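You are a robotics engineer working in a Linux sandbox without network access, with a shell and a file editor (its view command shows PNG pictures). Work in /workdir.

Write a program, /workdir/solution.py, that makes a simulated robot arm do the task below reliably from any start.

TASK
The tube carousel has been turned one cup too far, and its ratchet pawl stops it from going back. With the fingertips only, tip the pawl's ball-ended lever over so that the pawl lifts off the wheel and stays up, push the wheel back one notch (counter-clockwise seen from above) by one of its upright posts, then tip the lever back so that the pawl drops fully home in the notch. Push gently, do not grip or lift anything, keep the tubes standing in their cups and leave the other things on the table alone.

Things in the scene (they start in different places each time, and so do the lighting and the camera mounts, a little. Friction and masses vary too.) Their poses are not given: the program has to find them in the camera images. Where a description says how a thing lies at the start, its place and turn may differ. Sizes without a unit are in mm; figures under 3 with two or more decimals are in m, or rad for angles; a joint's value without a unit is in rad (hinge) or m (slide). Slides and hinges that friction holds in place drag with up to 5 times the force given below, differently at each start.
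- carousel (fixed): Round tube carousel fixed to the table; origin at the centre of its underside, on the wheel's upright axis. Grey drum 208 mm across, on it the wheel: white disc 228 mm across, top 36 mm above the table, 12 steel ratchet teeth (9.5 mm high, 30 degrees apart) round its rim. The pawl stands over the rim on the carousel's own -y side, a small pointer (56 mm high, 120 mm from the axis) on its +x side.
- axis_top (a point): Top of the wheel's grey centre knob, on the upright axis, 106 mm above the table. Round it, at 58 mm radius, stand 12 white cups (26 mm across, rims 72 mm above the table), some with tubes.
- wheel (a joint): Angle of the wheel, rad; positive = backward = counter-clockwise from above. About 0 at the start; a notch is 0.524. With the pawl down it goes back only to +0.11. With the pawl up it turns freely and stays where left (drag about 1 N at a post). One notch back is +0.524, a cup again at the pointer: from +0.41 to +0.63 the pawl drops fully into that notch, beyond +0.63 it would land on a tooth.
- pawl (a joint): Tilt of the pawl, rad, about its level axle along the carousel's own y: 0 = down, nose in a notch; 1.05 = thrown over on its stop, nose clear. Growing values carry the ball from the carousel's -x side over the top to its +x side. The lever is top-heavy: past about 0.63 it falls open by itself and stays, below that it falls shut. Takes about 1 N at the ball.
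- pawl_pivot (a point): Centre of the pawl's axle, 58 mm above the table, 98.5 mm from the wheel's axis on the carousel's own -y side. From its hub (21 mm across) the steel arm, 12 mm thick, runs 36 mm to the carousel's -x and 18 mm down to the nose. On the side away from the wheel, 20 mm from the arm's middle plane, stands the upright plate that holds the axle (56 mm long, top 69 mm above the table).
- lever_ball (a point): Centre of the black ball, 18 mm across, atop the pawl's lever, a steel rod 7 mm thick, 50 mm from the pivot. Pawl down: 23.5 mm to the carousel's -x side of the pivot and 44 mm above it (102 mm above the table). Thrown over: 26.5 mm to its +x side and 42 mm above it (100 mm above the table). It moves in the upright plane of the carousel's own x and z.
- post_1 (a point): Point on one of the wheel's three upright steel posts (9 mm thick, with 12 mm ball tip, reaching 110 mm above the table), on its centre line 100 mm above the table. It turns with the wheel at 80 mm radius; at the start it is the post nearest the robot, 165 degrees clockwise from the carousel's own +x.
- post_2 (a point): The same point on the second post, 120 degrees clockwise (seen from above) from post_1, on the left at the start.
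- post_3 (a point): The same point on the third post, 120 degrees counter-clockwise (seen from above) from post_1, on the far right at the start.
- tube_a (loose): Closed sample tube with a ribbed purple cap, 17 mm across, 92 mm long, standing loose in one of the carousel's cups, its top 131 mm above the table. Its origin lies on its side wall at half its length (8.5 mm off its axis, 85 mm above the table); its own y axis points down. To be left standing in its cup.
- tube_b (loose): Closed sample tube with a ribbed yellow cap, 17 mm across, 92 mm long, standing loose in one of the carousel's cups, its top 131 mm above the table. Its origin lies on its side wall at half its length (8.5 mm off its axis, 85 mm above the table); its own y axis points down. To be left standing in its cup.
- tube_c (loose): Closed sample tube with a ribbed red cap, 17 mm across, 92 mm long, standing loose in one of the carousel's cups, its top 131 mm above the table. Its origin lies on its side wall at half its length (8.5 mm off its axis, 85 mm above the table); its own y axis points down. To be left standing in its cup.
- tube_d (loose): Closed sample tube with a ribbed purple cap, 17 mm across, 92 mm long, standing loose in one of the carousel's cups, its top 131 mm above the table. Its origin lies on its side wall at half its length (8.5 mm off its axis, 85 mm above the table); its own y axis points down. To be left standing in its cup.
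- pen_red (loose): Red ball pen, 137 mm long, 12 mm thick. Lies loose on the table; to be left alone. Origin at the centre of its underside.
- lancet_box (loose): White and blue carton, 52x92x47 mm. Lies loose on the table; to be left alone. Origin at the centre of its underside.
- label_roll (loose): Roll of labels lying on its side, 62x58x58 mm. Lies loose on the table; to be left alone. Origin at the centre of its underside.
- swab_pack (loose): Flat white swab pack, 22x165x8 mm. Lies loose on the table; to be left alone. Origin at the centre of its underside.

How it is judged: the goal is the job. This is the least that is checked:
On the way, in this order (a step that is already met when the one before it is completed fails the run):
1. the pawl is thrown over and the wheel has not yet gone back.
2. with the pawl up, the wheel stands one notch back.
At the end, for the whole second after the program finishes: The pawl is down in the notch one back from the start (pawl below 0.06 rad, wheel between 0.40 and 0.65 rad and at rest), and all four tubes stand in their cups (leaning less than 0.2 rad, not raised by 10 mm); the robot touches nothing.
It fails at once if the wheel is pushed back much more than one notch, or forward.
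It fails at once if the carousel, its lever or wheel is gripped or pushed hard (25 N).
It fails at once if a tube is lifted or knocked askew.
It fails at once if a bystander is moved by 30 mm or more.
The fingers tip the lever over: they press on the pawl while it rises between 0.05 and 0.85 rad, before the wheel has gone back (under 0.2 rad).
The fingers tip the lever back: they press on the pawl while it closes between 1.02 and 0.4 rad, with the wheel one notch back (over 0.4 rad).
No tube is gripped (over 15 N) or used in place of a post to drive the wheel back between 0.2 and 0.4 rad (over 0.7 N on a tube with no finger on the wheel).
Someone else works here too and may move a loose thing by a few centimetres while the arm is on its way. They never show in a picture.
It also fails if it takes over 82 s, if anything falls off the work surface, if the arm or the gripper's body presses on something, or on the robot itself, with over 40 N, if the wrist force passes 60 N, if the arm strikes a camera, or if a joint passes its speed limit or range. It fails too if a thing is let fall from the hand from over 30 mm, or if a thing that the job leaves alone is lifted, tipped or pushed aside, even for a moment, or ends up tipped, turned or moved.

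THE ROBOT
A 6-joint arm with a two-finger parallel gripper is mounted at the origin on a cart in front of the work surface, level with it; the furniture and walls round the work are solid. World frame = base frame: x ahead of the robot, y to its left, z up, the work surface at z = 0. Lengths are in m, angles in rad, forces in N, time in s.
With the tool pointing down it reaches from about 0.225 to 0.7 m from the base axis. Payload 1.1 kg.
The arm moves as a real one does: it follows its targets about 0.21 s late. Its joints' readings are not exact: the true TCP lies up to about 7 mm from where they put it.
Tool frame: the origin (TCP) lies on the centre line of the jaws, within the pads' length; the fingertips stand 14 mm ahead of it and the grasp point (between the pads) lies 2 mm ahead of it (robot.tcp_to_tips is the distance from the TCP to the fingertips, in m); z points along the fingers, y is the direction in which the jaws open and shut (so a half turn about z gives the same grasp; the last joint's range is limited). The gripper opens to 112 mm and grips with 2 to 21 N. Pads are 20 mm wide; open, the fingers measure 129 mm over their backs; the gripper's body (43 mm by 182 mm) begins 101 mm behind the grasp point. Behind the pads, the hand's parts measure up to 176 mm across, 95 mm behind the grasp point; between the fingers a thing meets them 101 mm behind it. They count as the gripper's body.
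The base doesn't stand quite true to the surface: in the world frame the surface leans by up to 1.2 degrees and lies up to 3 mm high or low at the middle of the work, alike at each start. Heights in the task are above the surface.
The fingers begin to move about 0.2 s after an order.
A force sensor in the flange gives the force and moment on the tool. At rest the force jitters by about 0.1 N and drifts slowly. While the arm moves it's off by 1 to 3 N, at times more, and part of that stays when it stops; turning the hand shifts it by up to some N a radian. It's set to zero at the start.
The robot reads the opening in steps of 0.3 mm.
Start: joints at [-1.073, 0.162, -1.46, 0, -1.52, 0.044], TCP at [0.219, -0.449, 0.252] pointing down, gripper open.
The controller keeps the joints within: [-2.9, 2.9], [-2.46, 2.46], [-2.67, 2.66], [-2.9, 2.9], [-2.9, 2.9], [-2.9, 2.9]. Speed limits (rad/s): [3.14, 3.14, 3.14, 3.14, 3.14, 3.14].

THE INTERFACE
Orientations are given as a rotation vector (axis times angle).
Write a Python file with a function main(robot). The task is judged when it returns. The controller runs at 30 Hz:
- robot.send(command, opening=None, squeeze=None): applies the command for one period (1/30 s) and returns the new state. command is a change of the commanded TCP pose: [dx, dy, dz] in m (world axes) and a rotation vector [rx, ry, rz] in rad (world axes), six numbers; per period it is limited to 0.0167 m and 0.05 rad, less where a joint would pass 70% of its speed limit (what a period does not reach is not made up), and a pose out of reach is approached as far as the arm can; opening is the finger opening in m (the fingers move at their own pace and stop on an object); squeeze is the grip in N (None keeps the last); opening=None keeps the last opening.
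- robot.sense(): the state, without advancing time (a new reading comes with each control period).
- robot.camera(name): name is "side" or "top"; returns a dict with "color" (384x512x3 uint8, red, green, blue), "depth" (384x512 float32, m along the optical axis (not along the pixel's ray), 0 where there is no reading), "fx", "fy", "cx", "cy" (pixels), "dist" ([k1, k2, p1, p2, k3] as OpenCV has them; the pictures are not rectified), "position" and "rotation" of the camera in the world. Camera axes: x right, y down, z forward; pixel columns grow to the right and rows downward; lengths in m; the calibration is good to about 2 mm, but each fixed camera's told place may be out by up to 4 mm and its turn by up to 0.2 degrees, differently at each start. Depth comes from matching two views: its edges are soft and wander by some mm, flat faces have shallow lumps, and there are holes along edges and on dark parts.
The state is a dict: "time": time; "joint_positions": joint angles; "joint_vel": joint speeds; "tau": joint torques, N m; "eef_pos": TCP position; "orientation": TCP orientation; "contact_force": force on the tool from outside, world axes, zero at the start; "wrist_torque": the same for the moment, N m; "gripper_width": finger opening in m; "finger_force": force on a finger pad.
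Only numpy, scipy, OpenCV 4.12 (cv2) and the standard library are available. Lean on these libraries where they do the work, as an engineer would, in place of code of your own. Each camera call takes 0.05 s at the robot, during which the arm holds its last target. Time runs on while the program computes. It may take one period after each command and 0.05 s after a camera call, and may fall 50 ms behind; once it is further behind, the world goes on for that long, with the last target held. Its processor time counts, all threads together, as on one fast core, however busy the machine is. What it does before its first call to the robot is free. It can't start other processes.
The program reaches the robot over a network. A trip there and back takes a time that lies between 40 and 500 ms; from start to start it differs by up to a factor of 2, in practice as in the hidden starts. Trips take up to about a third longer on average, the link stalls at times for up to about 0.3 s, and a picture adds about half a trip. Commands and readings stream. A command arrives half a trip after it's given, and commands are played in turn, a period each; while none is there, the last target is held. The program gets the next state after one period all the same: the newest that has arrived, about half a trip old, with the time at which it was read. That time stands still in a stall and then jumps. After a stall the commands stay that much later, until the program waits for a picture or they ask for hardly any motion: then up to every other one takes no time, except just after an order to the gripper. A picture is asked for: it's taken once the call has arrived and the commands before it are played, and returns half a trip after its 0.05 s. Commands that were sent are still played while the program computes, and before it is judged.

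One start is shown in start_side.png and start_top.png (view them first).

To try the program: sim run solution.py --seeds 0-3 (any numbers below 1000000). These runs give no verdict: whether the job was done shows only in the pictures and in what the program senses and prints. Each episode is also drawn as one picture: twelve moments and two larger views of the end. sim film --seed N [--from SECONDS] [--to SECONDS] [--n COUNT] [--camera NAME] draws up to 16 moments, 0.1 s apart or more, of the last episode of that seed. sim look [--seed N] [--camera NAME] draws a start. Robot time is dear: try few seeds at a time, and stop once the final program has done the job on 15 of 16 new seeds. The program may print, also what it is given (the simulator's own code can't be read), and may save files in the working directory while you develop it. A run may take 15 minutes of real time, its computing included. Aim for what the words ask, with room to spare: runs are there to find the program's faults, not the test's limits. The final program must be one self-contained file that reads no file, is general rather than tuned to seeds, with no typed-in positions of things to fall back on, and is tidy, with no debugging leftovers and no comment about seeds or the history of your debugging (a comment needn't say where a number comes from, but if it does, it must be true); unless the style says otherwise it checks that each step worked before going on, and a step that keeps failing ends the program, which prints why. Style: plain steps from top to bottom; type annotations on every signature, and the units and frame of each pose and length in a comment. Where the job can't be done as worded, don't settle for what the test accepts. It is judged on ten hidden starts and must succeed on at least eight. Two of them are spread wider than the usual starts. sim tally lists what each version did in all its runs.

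```bash
cd /workdir; ls -la; sim --help; which python python3; python3 -V; nproc
```

View /workdir/start_side.png

View /workdir/start_top.png

```text
total 584
drwxr-xr-x  3 agent agent   4096 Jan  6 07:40 .
drwxr-xr-x 23 root  root    4096 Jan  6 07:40 ..
drwxr-xr-x  2 agent agent   4096 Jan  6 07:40 pics
-rw-r--r--  1 agent agent 267537 Jan  1  1970 start_side.png
-rw-r--r--  1 agent agent 311980 Jan  1  1970 start_top.png
usage: sim [-h] {run,look,film,tally} ...

positional arguments:
  {run,look,film,tally}

options:
  -h, --help            show this help message and exit
/bin/python
/bin/python3
Python 3.13.15
4
```

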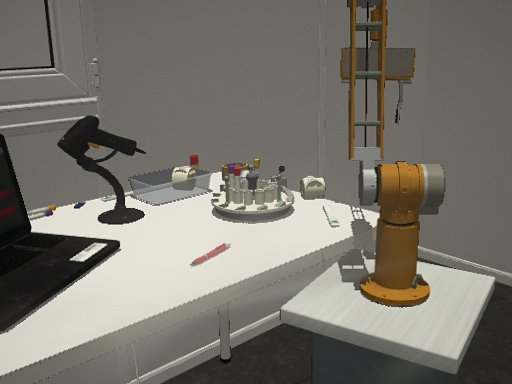

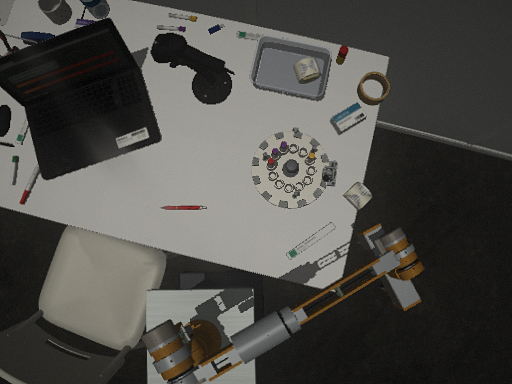

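```bash
cd /workdir; for c in run look film tally; do sim $c --help; done; ls pics; python3 -c "import cv2,scipy,numpy;print(cv2.__version__,scipy.__version__,numpy.__version__)"; python3 -c "import matplotlib"; sim tally
```

```text
usage: sim run [-h] [--seeds SEEDS] [--film] program

positional arguments:
  program

options:
  -h, --help     show this help message and exit
  --seeds SEEDS
  --film
usage: sim look [-h] [--seed SEED] [--camera CAMERA]

options:
  -h, --help       show this help message and exit
  --seed SEED
  --camera CAMERA
usage: sim film [-h] [--seed SEED] [--from START] [--to STOP] [--n N]
                [--camera CAMERA]

options:
  -h, --help       show this help message and exit
  --seed SEED
  --from START
  --to STOP
  --n N
  --camera CAMERA
usage: sim tally [-h] [program]

positional arguments:
  program

options:
  -h, --help  show this help message and exit
4.12.0 1.16.1 2.3.5
no runs yet
Traceback (most recent call last):
  File "<string>", line 1, in <module>
    import matplotlib
ModuleNotFoundError: No module named 'matplotlib'
```

```bash
cd /workdir; mkdir -p data; cat > cap.py <<'E'
import pickle, os, time
def main(robot):
    out={'top':[], 'side':[]}
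    print([a for a in dir(robot) if not a.startswith('_')], robot.tcp_to_tips)
    s=robot.sense(); print(s)
    for i in range(3):
        for n in out:
            out[n].append(robot.camera(n)); print(n, robot.sense()['time'])
    k=len(os.listdir('data'))
    pickle.dump(out,open(f'data/cap{k}_{os.getpid()}.pkl','wb'))
    for n in out: print({k:v for k,v in out[n][0].items() if k not in('color','depth')})
E
time sim run cap.py --seeds 0-5; ls -la data pics
```

```text
seed 0: ran (2.55 s)
  peaks (forces smoothed over 0.04 s; joint_speed as a share of its limit): {'wrist_N': 0.14, 'joint_speed': 0.0}
  printed:
    ['MotionError', 'camera', 'send', 'sense', 'tcp_to_tips'] 0.014
    {'time': 0.0, 'joint_positions': array([-1.07560027,  0.16149973, -1.46649586,  0.00293269, -1.52336632,
            0.04416112]), 'joint_vel': array([-0.00395664, -0.0007241 , -0.00048484, -0.00066276, -0.00095177,
            0.00041694]), 'tau': array([ 1.48601293e-01, -1.18746843e+01,  7.71834384e+00, -4.48270521e-01,
            1.14068358e-02,  7.43794870e-03]), 'eef_pos': array([ 0.21738677, -0.44679915,  0.24948432]), 'orientation': array([-2.65554435,  1.66473462,  0.01105495]), 'contact_force': array([0., 0., 0.]), 'wrist_torque': array([-3.10852018e-05, -4.37378720e-04,  2.64574936e-04]), 'finger_force': 0.0, 'gripper_width': 0.11152}
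    top 0.1583
    side 0.3667
    top 0.575
    side 0.7917
    top 1.0
    side 1.2
    {'fx': 474.1113370294004, 'fy': 474.1113370294004, 'cx': 264.4613342705973, 'cy': 193.49087219834138, 'dist': array([-0.13503896,  0.        ,  0.        ,  0.        ,  0.        ]), 'position': array([ 0.29782326, -0.17831385,  1.39565369]), 'rotation': array([-2.17610283,  2.16630657, -0.12109792])}
    {'fx': 520.720732248476, 'fy': 520.720732248476, 'cx': 252.27268697535004, 'cy': 186.36439220273746, 'dist': array([-0.05122025,  0.        ,  0.        ,  0.        ,  0.        ]), 'position': array([-0.29313559,  0.85823173,  0.4473497 ]), 'rotation': array([-0.64342208,  2.16208562, -1.64009806])}
seed 1: ran (2.66 s)
  peaks (forces smoothed over 0.04 s; joint_speed as a share of its limit): {'wrist_N': 0.14, 'joint_speed': 0.0}
  printed:
    ['MotionError', 'camera', 'send', 'sense', 'tcp_to_tips'] 0.014
    {'time': 0.0, 'joint_positions': array([-1.07559271,  0.16150667, -1.46650641,  0.00292516, -1.52336418,
            0.04418114]), 'joint_vel': array([-0.00467121, -0.00022038, -0.00033244, -0.0002757 ,  0.00103666,
            0.00131856]), 'tau': array([  0.15265715, -11.89921003,   7.72760073,  -0.44549295,
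             0.0320746 ,   0.0173737 ]), 'eef_pos': array([ 0.217387  , -0.44679645,  0.24947655]), 'orientation': array([-2.65553343,  1.66475012,  0.01108185]), 'contact_force': array([0., 0., 0.]), 'wrist_torque': array([0.00506947, 0.00337945, 0.00191023]), 'finger_force': 0.0, 'gripper_width': 0.11152}
    top 0.1667
    side 0.3917
    top 0.6167
    side 0.8417
    top 1.0667
    side 1.3
    {'fx': 474.1113370294004, 'fy': 474.1113370294004, 'cx': 264.4613342705973, 'cy': 193.49087219834138, 'dist': array([-0.13503896,  0.        ,  0.        ,  0.        ,  0.        ]), 'position': array([ 0.30004381, -0.18977495,  1.3927971 ]), 'rotation': array([-2.16613943,  2.20716363, -0.10081451])}
    {'fx': 520.720732248476, 'fy': 520.720732248476, 'cx': 252.27268697535004, 'cy': 186.36439220273746, 'dist': array([-0.05122025,  0.        ,  0.        ,  0.        ,  0.        ]), 'position': array([-0.27537669,  0.86355475,  0.47010412]), 'rotation': array([-0.64117112,  2.19766899, -1.63005084])}
seed 2: ran (3.03 s)
  peaks (forces smoothed over 0.04 s; joint_speed as a share of its limit): {'wrist_N': 0.14, 'joint_speed': 0.0}
  printed:
    ['MotionError', 'camera', 'send', 'sense', 'tcp_to_tips'] 0.014
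    {'time': 0.0, 'joint_positions': array([-1.07558252,  0.16150693, -1.46650154,  0.00293199, -1.52337241,
            0.04418721]), 'joint_vel': array([-0.00480007, -0.00086553,  0.00120707,  0.00014014,  0.00053596,
           -0.00034288]), 'tau': array([  0.14866848, -11.91569652,   7.71761293,  -0.44864338,
             0.01310394,  -0.01351592]), 'eef_pos': array([ 0.21739294, -0.44679248,  0.24947832]), 'orientation': array([-2.65553008,  1.66474103,  0.01108159]), 'contact_force': array([0., 0., 0.]), 'wrist_torque': array([-7.78220865e-05,  7.36482955e-04,  5.55376974e-04]), 'finger_force': 0.0, 'gripper_width': 0.11152}
    top 0.2083
    side 0.5
    top 0.7833
    side 1.075
    top 1.35
    side 1.6417
    {'fx': 474.1113370294004, 'fy': 474.1113370294004, 'cx': 264.4613342705973, 'cy': 193.49087219834138, 'dist': array([-0.13503896,  0.        ,  0.        ,  0.        ,  0.        ]), 'position': array([ 0.2848342 , -0.19619861,  1.41962268]), 'rotation': array([-2.13917189,  2.20214359, -0.1102673 ])}
    {'fx': 520.720732248476, 'fy': 520.720732248476, 'cx': 252.27268697535004, 'cy': 186.36439220273746, 'dist': array([-0.05122025,  0.        ,  0.        ,  0.        ,  0.        ]), 'position': array([-0.27090453,  0.85724151,  0.46482575]), 'rotation': array([-0.64739768,  2.16466651, -1.62029262])}
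seed 3: ran (2.98 s)
  peaks (forces smoothed over 0.04 s; joint_speed as a share of its limit): {'wrist_N': 0.14, 'joint_speed': 0.0}
  printed:
    ['MotionError', 'camera', 'send', 'sense', 'tcp_to_tips'] 0.014
    {'time': 0.0, 'joint_positions': array([-1.07558986,  0.16150557, -1.4665091 ,  0.00293113, -1.52335399,
            0.04417715]), 'joint_vel': array([-0.00497024,  0.00011376,  0.00066304,  0.00034583, -0.0002943 ,
           -0.00010021]), 'tau': array([ 1.33014508e-01, -1.19433955e+01,  7.71339934e+00, -4.27660201e-01,
            2.19297866e-02, -2.72550263e-03]), 'eef_pos': array([ 0.21739086, -0.44679684,  0.24947568]), 'orientation': array([-2.65553809,  1.66474101,  0.01106552]), 'contact_force': array([0., 0., 0.]), 'wrist_torque': array([-0.00399091,  0.00062509,  0.00304237]), 'finger_force': 0.0, 'gripper_width': 0.11152}
    top 0.2
    side 0.4833
    top 0.7667
    side 1.0417
    top 1.325
    side 1.6
    {'fx': 474.1113370294004, 'fy': 474.1113370294004, 'cx': 264.4613342705973, 'cy': 193.49087219834138, 'dist': array([-0.13503896,  0.        ,  0.        ,  0.        ,  0.        ]), 'position': array([ 0.30026906, -0.19677485,  1.41480739]), 'rotation': array([-2.16369201,  2.19099731, -0.09614622])}
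    {'fx': 520.720732248476, 'fy': 520.720732248476, 'cx': 252.27268697535004, 'cy': 186.36439220273746, 'dist': array([-0.05122025,  0.        ,  0.        ,  0.        ,  0.        ]), 'position': array([-0.29333405,  0.85387266,  0.46141898]), 'rotation': array([-0.72270776,  2.16601439, -1.63569537])}
seed 4: ran (2.82 s)
  peaks (forces smoothed over 0.04 s; joint_speed as a share of its limit): {'wrist_N': 0.14, 'joint_speed': 0.0}
  printed:
    ['MotionError', 'camera', 'send', 'sense', 'tcp_to_tips'] 0.014
    {'time': 0.0, 'joint_positions': array([-1.07559092,  0.16150699, -1.46650368,  0.0029372 , -1.5233626 ,
            0.04417664]), 'joint_vel': array([-0.0045863 , -0.00015784,  0.00025604, -0.00069394, -0.00056709,
            0.00066274]), 'tau': array([ 1.45406709e-01, -1.19302082e+01,  7.71331557e+00, -4.41226387e-01,
           -3.62258926e-03, -1.02781768e-02]), 'eef_pos': array([ 0.21739163, -0.44679554,  0.24947715]), 'orientation': array([-2.65553098,  1.66473812,  0.01106708]), 'contact_force': array([0., 0., 0.]), 'wrist_torque': array([ 0.00070796, -0.00132411,  0.0061962 ]), 'finger_force': 0.0, 'gripper_width': 0.11152}
    top 0.1833
    side 0.4417
    top 0.6917
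    side 0.95
    top 1.2
    side 1.45
    {'fx': 474.1113370294004, 'fy': 474.1113370294004, 'cx': 264.4613342705973, 'cy': 193.49087219834138, 'dist': array([-0.13503896,  0.        ,  0.        ,  0.        ,  0.        ]), 'position': array([ 0.30179799, -0.19129154,  1.39025916]), 'rotation': array([-2.13891304,  2.20588187, -0.1295282 ])}
    {'fx': 520.720732248476, 'fy': 520.720732248476, 'cx': 252.27268697535004, 'cy': 186.36439220273746, 'dist': array([-0.05122025,  0.        ,  0.        ,  0.        ,  0.        ]), 'position': array([-0.2862615 ,  0.86551676,  0.47071049]), 'rotation': array([-0.69890927,  2.16595722, -1.65329879])}
seed 5: ran (2.77 s)
  peaks (forces smoothed over 0.04 s; joint_speed as a share of its limit): {'wrist_N': 0.14, 'joint_speed': 0.0}
  printed:
    ['MotionError', 'camera', 'send', 'sense', 'tcp_to_tips'] 0.014
    {'time': 0.0, 'joint_positions': array([-1.07558929,  0.16149896, -1.46650565,  0.00291959, -1.52336116,
            0.04416713]), 'joint_vel': array([-4.19257520e-03,  6.88022064e-04,  4.61832403e-05, -1.15497540e-03,
            2.28311022e-04,  4.00690794e-04]), 'tau': array([ 1.47256727e-01, -1.19644873e+01,  7.69458215e+00, -4.32605911e-01,
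           -8.64243800e-03,  8.66416247e-03]), 'eef_pos': array([ 0.21738742, -0.44679718,  0.24948089]), 'orientation': array([-2.65555708,  1.66473216,  0.01107047]), 'contact_force': array([0., 0., 0.]), 'wrist_torque': array([-0.00596317, -0.00209731, -0.00050874]), 'finger_force': 0.0, 'gripper_width': 0.11152}
    top 0.175
    side 0.425
    top 0.675
    side 0.9167
    top 1.1583
    side 1.4083
    {'fx': 474.1113370294004, 'fy': 474.1113370294004, 'cx': 264.4613342705973, 'cy': 193.49087219834138, 'dist': array([-0.13503896,  0.        ,  0.        ,  0.        ,  0.        ]), 'position': array([ 0.27588922, -0.19058495,  1.41994128]), 'rotation': array([-2.14817224,  2.18718388, -0.13017586])}
    {'fx': 520.720732248476, 'fy': 520.720732248476, 'cx': 252.27268697535004, 'cy': 186.36439220273746, 'dist': array([-0.05122025,  0.        ,  0.        ,  0.        ,  0.        ]), 'position': array([-0.26347572,  0.85347433,  0.45480704]), 'rotation': array([-0.6385076 ,  2.18114025, -1.62183446])}
6 run
data:
total 48416
drwxr-xr-x 2 agent agent    4096 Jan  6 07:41 .
drwxr-xr-x 4 agent agent    4096 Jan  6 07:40 ..
-rw-r--r-- 1 agent agent 8259776 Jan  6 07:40 cap0_892.pkl
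-rw-r--r-- 1 agent agent 8259776 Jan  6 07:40 cap1_891.pkl
-rw-r--r-- 1 agent agent 8259776 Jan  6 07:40 cap2_893.pkl
-rw-r--r-- 1 agent agent 8259776 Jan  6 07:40 cap3_894.pkl
-rw-r--r-- 1 agent agent 8259776 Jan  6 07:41 cap4_929.pkl
-rw-r--r-- 1 agent agent 8259776 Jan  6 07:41 cap5_926.pkl

pics:
total 8
drwxr-xr-x 2 agent agent 4096 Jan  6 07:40 .
drwxr-xr-x 4 agent agent 4096 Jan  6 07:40 ..

real	0m13.092s
user	0m0.030s
sys	0m0.000s
```

```bash
cd /workdir; cat > viz.py <<'E'
import pickle,glob,cv2,numpy as np
from scipy.spatial.transform import Rotation as R
def proj(c,P):
    Rm=R.from_rotvec(c['rotation']).as_matrix()
    q=(np.atleast_2d(P)-c['position'])@Rm
    x=q[:,:2]/q[:,2:]; r2=(x**2).sum(1,keepdims=True); x=x*(1+c['dist'][0]*r2)
    return x*c['fx']+[c['cx'],c['cy']]
def cloud(c):
    v,u=np.mgrid[:384,:512]
    K=np.array([[c['fx'],0,c['cx']],[0,c['fy'],c['cy']],[0,0,1]])
    n=cv2.undistortPoints(np.stack([u,v],-1).reshape(-1,1,2).astype(float),K,c['dist']).reshape(384,512,2)
    d=c['depth'][...,None]
    return np.concatenate([n*d,d],-1)@R.from_rotvec(c['rotation']).as_matrix().T+c['position']
if __name__=='__main__':
    fs=sorted(glob.glob('data/cap*'))
    D=[pickle.load(open(f,'rb')) for f in fs]
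    cv2.imwrite('a.png',np.vstack([np.hstack([d['top'][0]['color'][...,::-1] for d in D[i:i+3]]) for i in (0,3)]))
    cv2.imwrite('b.png',np.vstack([np.hstack([d['side'][0]['color'][...,::-1] for d in D[i:i+3]]) for i in (0,3)]))
E
python3 viz.py
```

View /workdir/a.png

View /workdir/b.png

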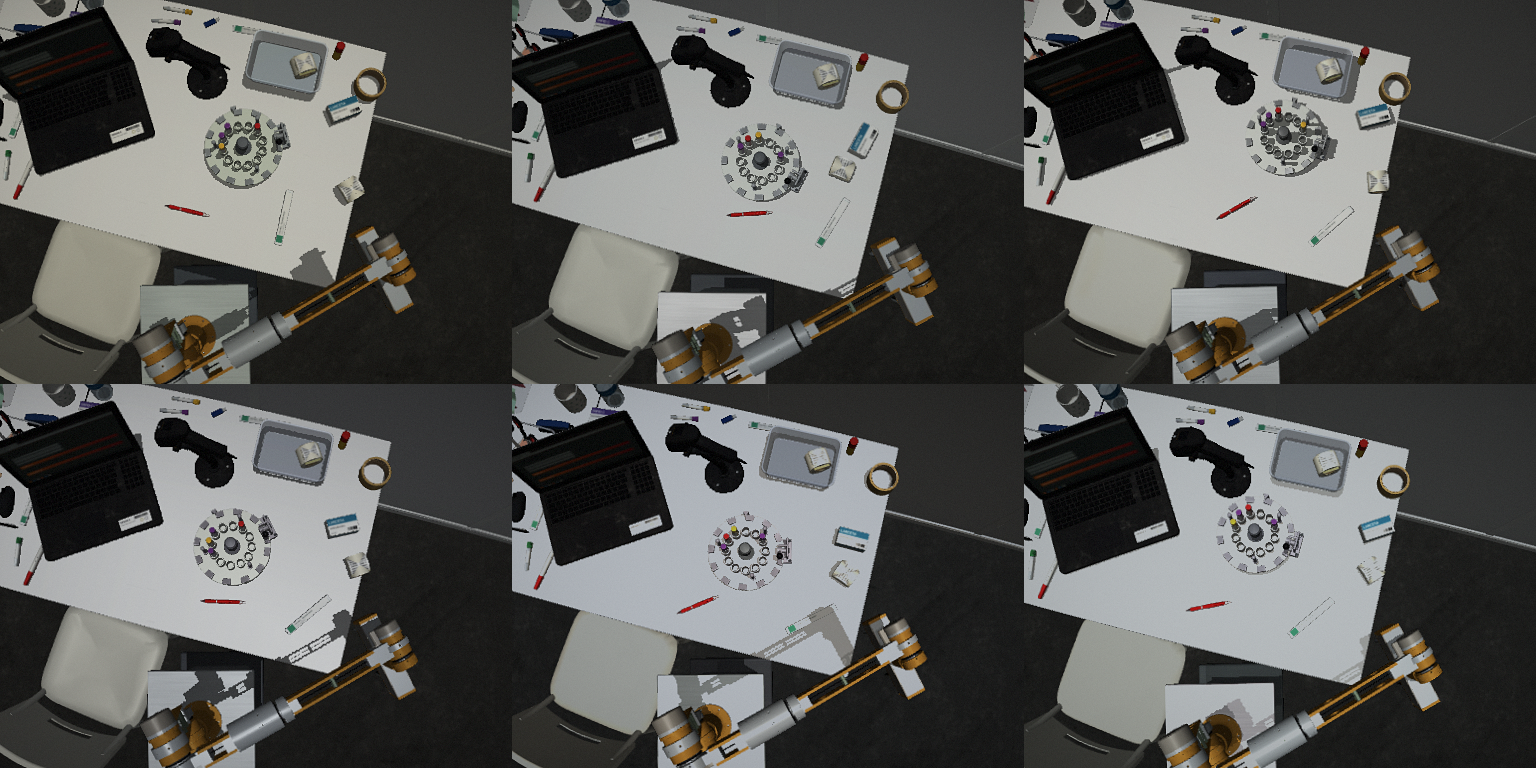

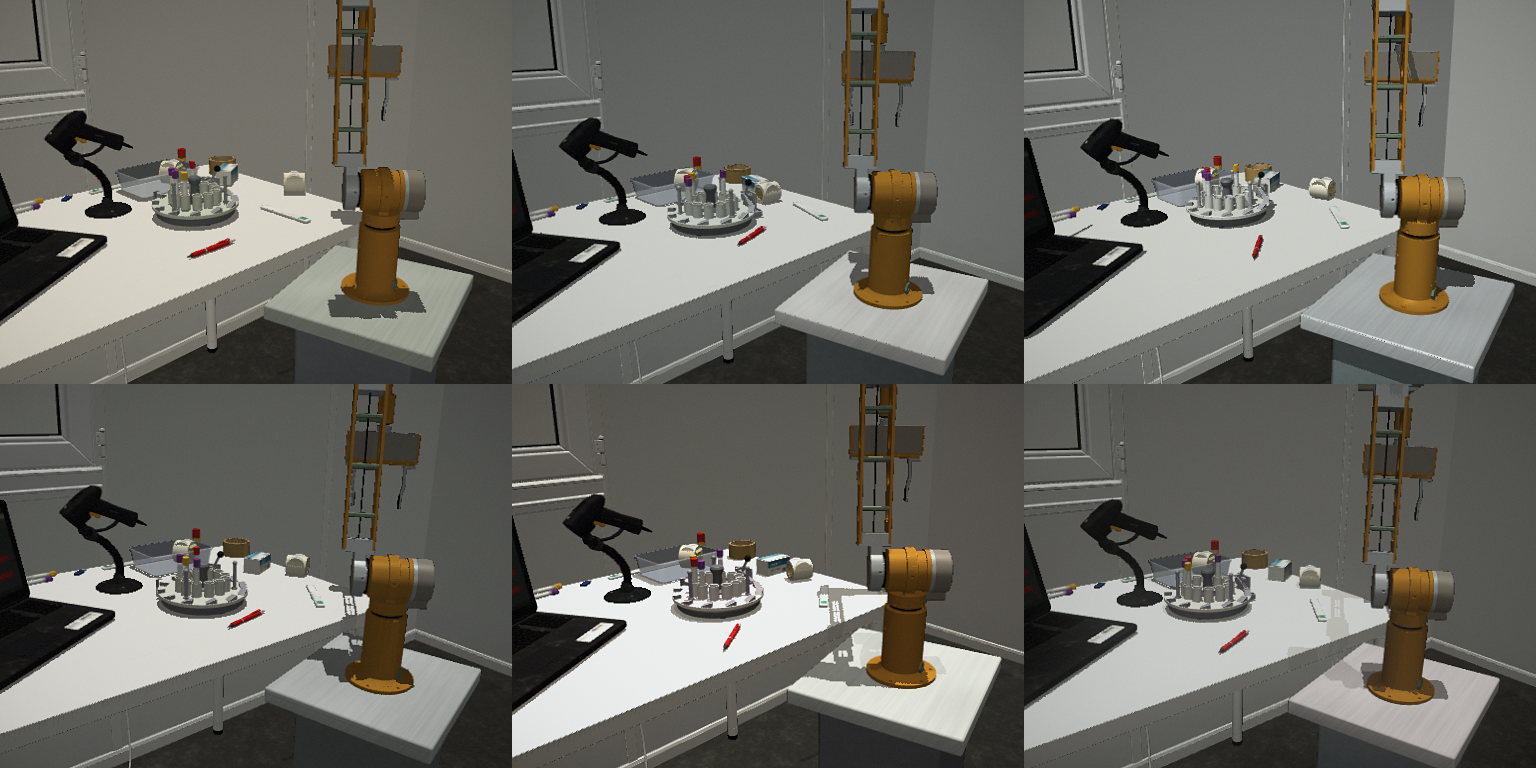

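```bash
cd /workdir; cat > v2.py <<'E'
from viz import *
fs=sorted(glob.glob('data/cap*'))
D=[pickle.load(open(f,'rb')) for f in fs]
ct=[(242,146),(249,160),(261,135),(232,162),(233,166),(232,148)]
cs=[(195,195),(200,200),(208,198),(202,197),(205,198),(184,200)]
rows=[];rows2=[]
for d,(u,v),(a,b) in zip(D,ct,cs):
    c=d['top'][0]; P=cloud(c)
    sl=np.s_[v-55:v+55,u-55:u+55]
    z=cv2.applyColorMap(np.clip((P[...,2]+.01)/.14*255,0,255).astype(np.uint8),cv2.COLORMAP_TURBO); z[c['depth']==0]=0
    f=lambda x:cv2.resize(x,None,fx=5,fy=5,interpolation=cv2.INTER_NEAREST)
    c2=d['side'][0]; sl2=np.s_[b-55:b+55,a-55:a+55]
    rows.append(np.hstack([f(c['color'][sl][...,::-1]),f(z[sl]),f(c2['color'][sl2][...,::-1])]))
    print([np.abs(d['top'][0][k].astype(float)-d['top'][1][k])[sl].mean() for k in ('color','depth')])
cv2.imwrite('a.png',np.vstack(rows[:3]));cv2.imwrite('b.png',np.vstack(rows[3:]))
E
python3 v2.py
```

View /workdir/a.png

View /workdir/b.png

```text
[np.float64(1.5572727272727274), np.float64(0.044735167361488026)]
[np.float64(1.531625344352617), np.float64(0.04709143967667887)]
[np.float64(1.5908264462809918), np.float64(0.06589898839469784)]
[np.float64(1.4703856749311295), np.float64(0.06538634004671712)]
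[np.float64(1.4786776859504132), np.float64(0.05106117847537206)]
[np.float64(1.5709090909090908), np.float64(0.06626337618867228)]
```

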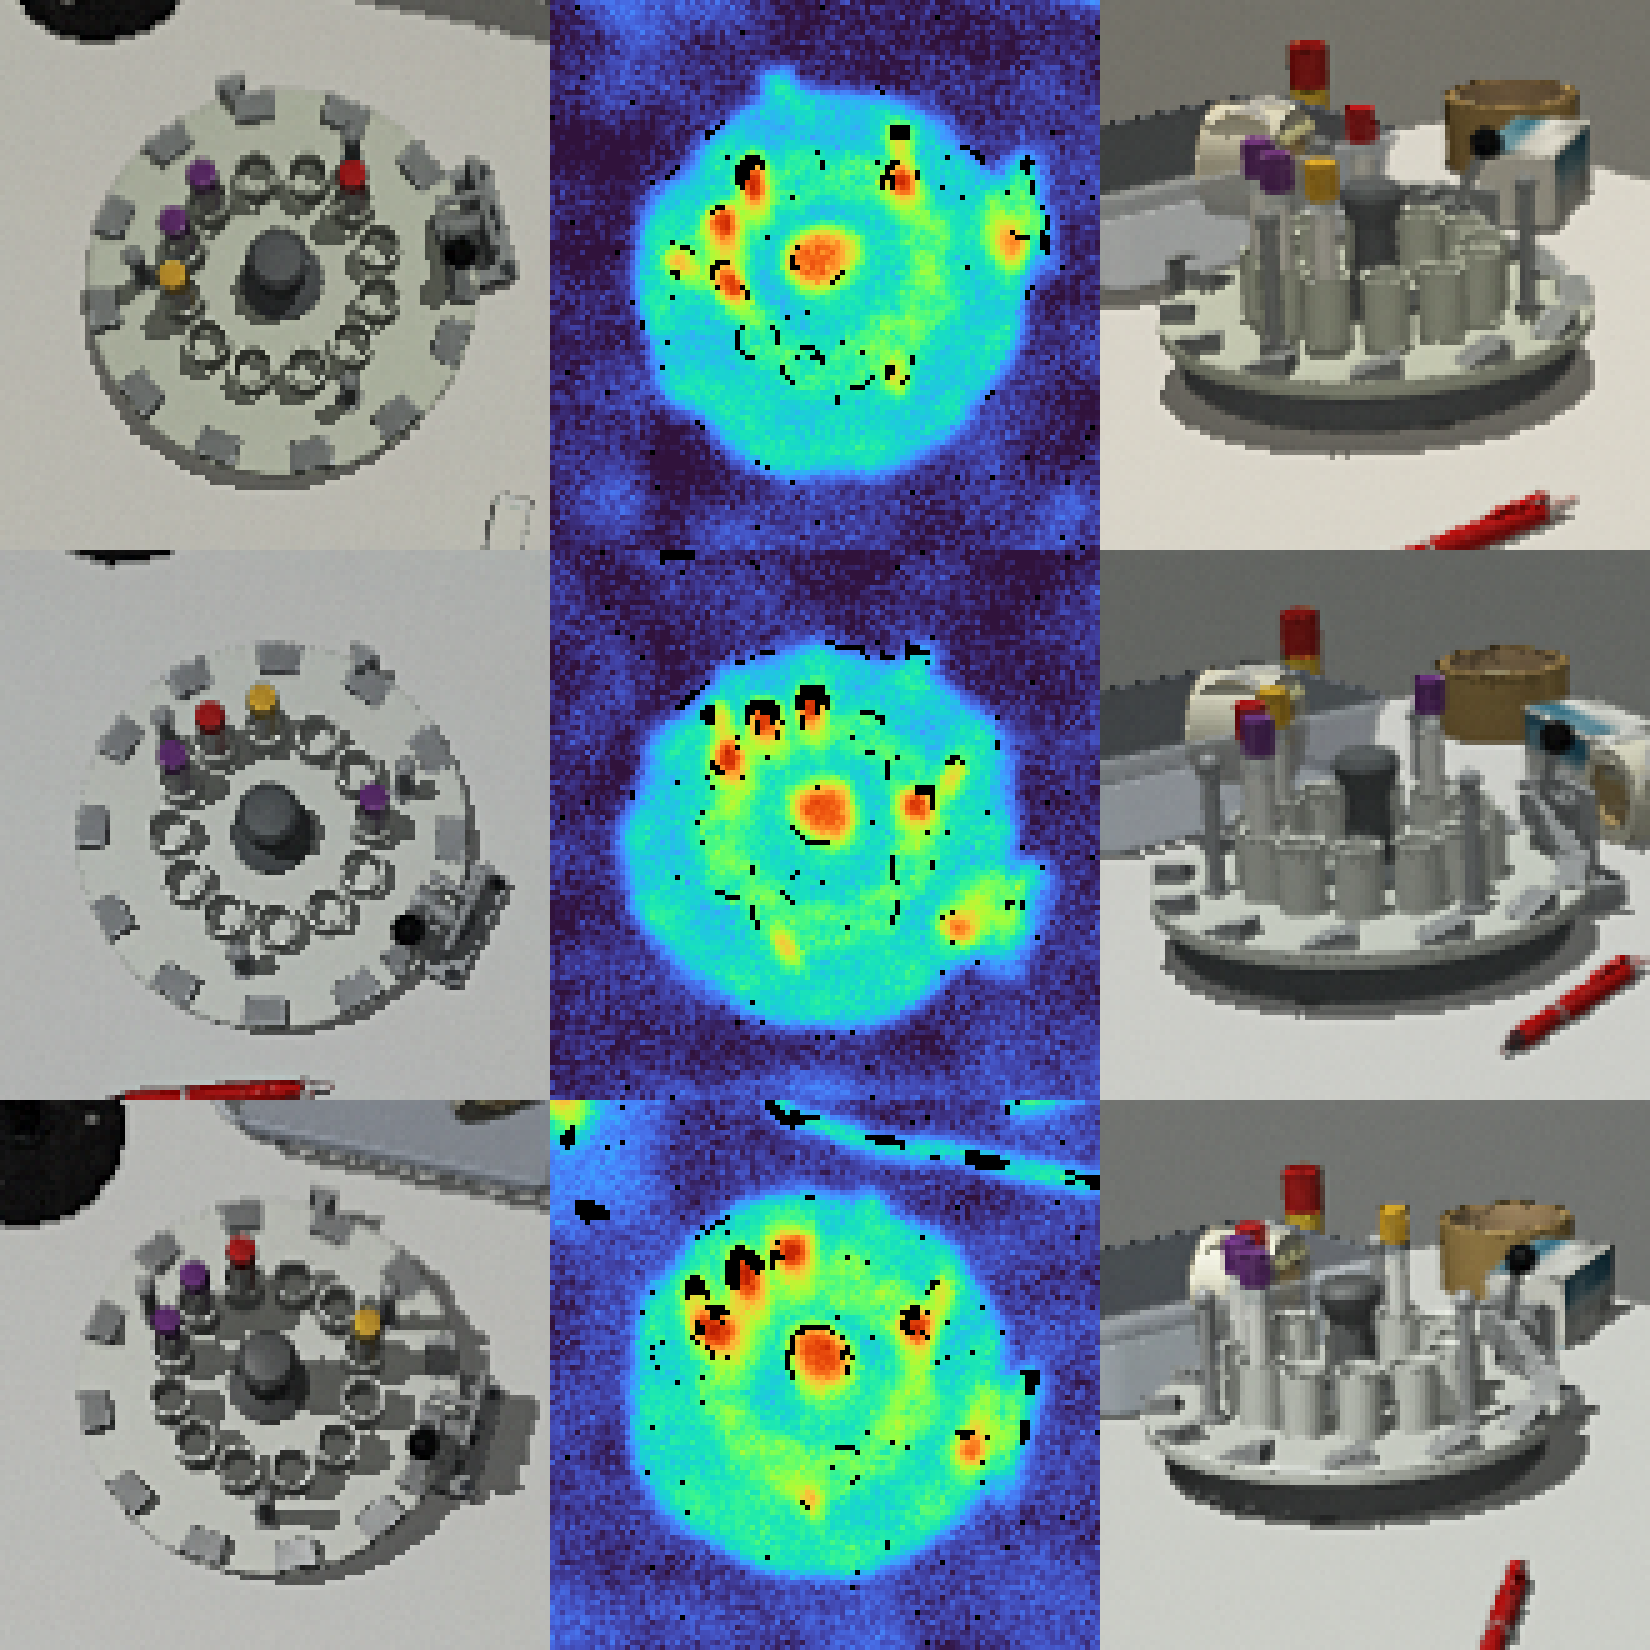

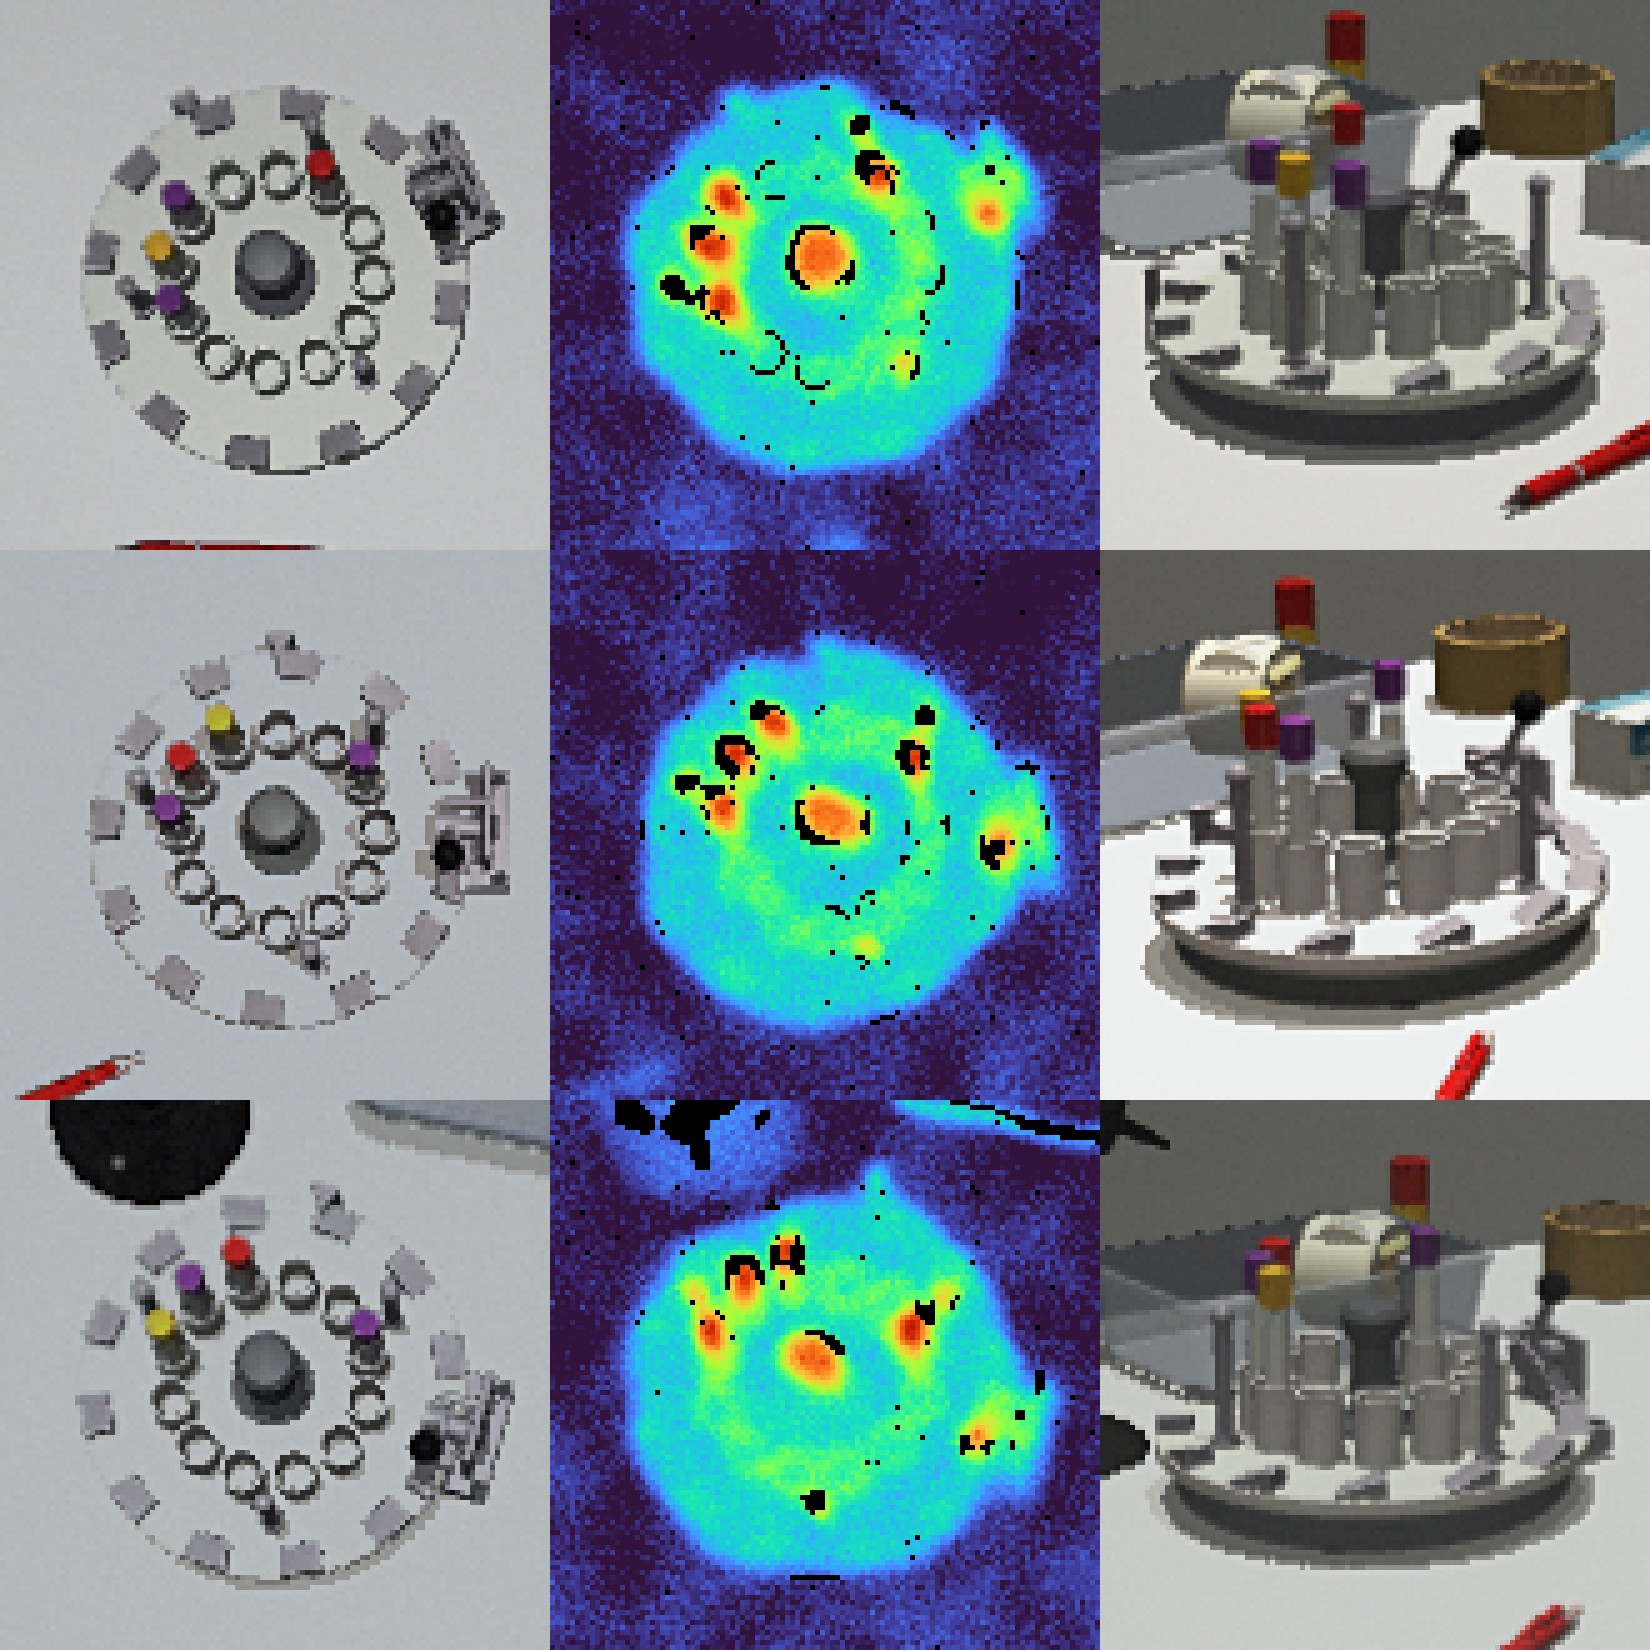

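```bash
cd /workdir; cat > p1.py <<'E'
from viz import *
from scipy.optimize import least_squares, minimize
from scipy.ndimage import map_coordinates, gaussian_filter
fs=sorted(glob.glob('data/cap*'))
D=[pickle.load(open(f,'rb')) for f in fs]
def plane(c):
    P=cloud(c)[c['depth']>0]
    r=np.hypot(P[:,0],P[:,1])
    P=P[(abs(P[:,2])<.025)&(r>.25)&(r<.8)][::7]
    A=np.c_[P[:,:2],np.ones(len(P))]
    return least_squares(lambda p:A@p-P[:,2],np.zeros(3),loss='cauchy',f_scale=.003).x
tiles=[]
for d in D:
    c=d['top'][0]; pl=plane(c)
    print('plane',[ (np.round(p[:2],4),round(p@[.5,-.15,1]*1e3,1)) for p in [plane(d['top'][0]),plane(d['top'][1]),plane(d['side'][0])]])
    P=cloud(c)[c['depth']>0]; h=P[:,2]-P[:,:2]@pl[:2]-pl[2]
    g=.004; ij=np.floor((P[:,:2]-[0,-.8])/g).astype(int); ok=(ij>=0).all(1)&(ij<[220,400]).all(1)
    H=np.full((220,400),np.nan); H[ij[ok,0],ij[ok,1]]=h[ok]
    y,x=np.mgrid[-36:37,-36:37]*g; r=np.hypot(x,y)
    sc=0
    for r0,r1,h0,h1 in[(.085,.108,.025,.055),(.122,.14,-.015,.015),(0,.014,.08,.12)]:
        k=((r>=r0)&(r<r1)).astype(float); sc=sc+cv2.filter2D(((H>h0)&(H<h1)).astype(float),-1,k/k.sum())
    i=np.unravel_index(sc.argmax(),sc.shape); ctr=(np.array(i)+.5)*g+[0,-.8]
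    print(ctr,sc.max())
    G=c['color'].astype(float).mean(2)
    def samp(xy,h,G=G):
        z=xy@pl[:2]+pl[2]+h
        uv=proj(c,np.c_[xy.reshape(-1,2),z.ravel()])
        return map_coordinates(G,uv.T[::-1],order=1).reshape(xy.shape[:-1])
    rr,aa=np.meshgrid(np.arange(.07,.13,.0005),np.radians(np.arange(0,360,.25)),indexing='ij')
    pol=samp(ctr+np.stack([rr*np.cos(aa),rr*np.sin(aa)],-1),.041)
    tiles.append(pol)
cv2.imwrite('a.png',np.vstack(tiles))
E
python3 p1.py
```

View /workdir/a.png

```text
plane [(array([-0.005 , -0.0023]), np.float64(-4.0)), (array([-0.004 , -0.0021]), np.float64(-3.9)), (array([-0.0004, -0.0055]), np.float64(-1.3))]
[ 0.55  -0.142] 2.6944889618642307
plane [(array([-0.0074, -0.0038]), np.float64(-3.6)), (array([-0.0044, -0.003 ]), np.float64(-3.2)), (array([-0.0043, -0.0043]), np.float64(-5.9))]
[ 0.542 -0.142] 2.6775143497149436
plane [(array([-0.0024, -0.0022]), np.float64(0.3)), (array([-0.0036, -0.002 ]), np.float64(0.2)), (array([ 0.0039, -0.0035]), np.float64(-6.0))]
[ 0.602 -0.19 ] 2.662319019152336
plane [(array([-0.0069, -0.0059]), np.float64(-5.0)), (array([-0.0073, -0.0051]), np.float64(-4.8)), (array([ 0.0027, -0.0094]), np.float64(2.9))]
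[ 0.522 -0.102] 2.788520643376704
plane [(array([-0.007, -0.004]), np.float64(-5.8)), (array([-0.005 , -0.0029]), np.float64(-5.8)), (array([ 0.0075, -0.0055]), np.float64(1.8))]
[ 0.514 -0.114] 2.6074709890712353
plane [(array([-0.0071, -0.0045]), np.float64(-3.7)), (array([-0.0076, -0.0029]), np.float64(-3.6)), (array([ 0.0008, -0.0054]), np.float64(-6.6))]
[ 0.586 -0.114] 2.565615646380937
[ WARN:0@1.642] global loadsave.cpp:1063 imwrite_ Unsupported depth image for selected encoder is fallbacked to CV_8U.
```

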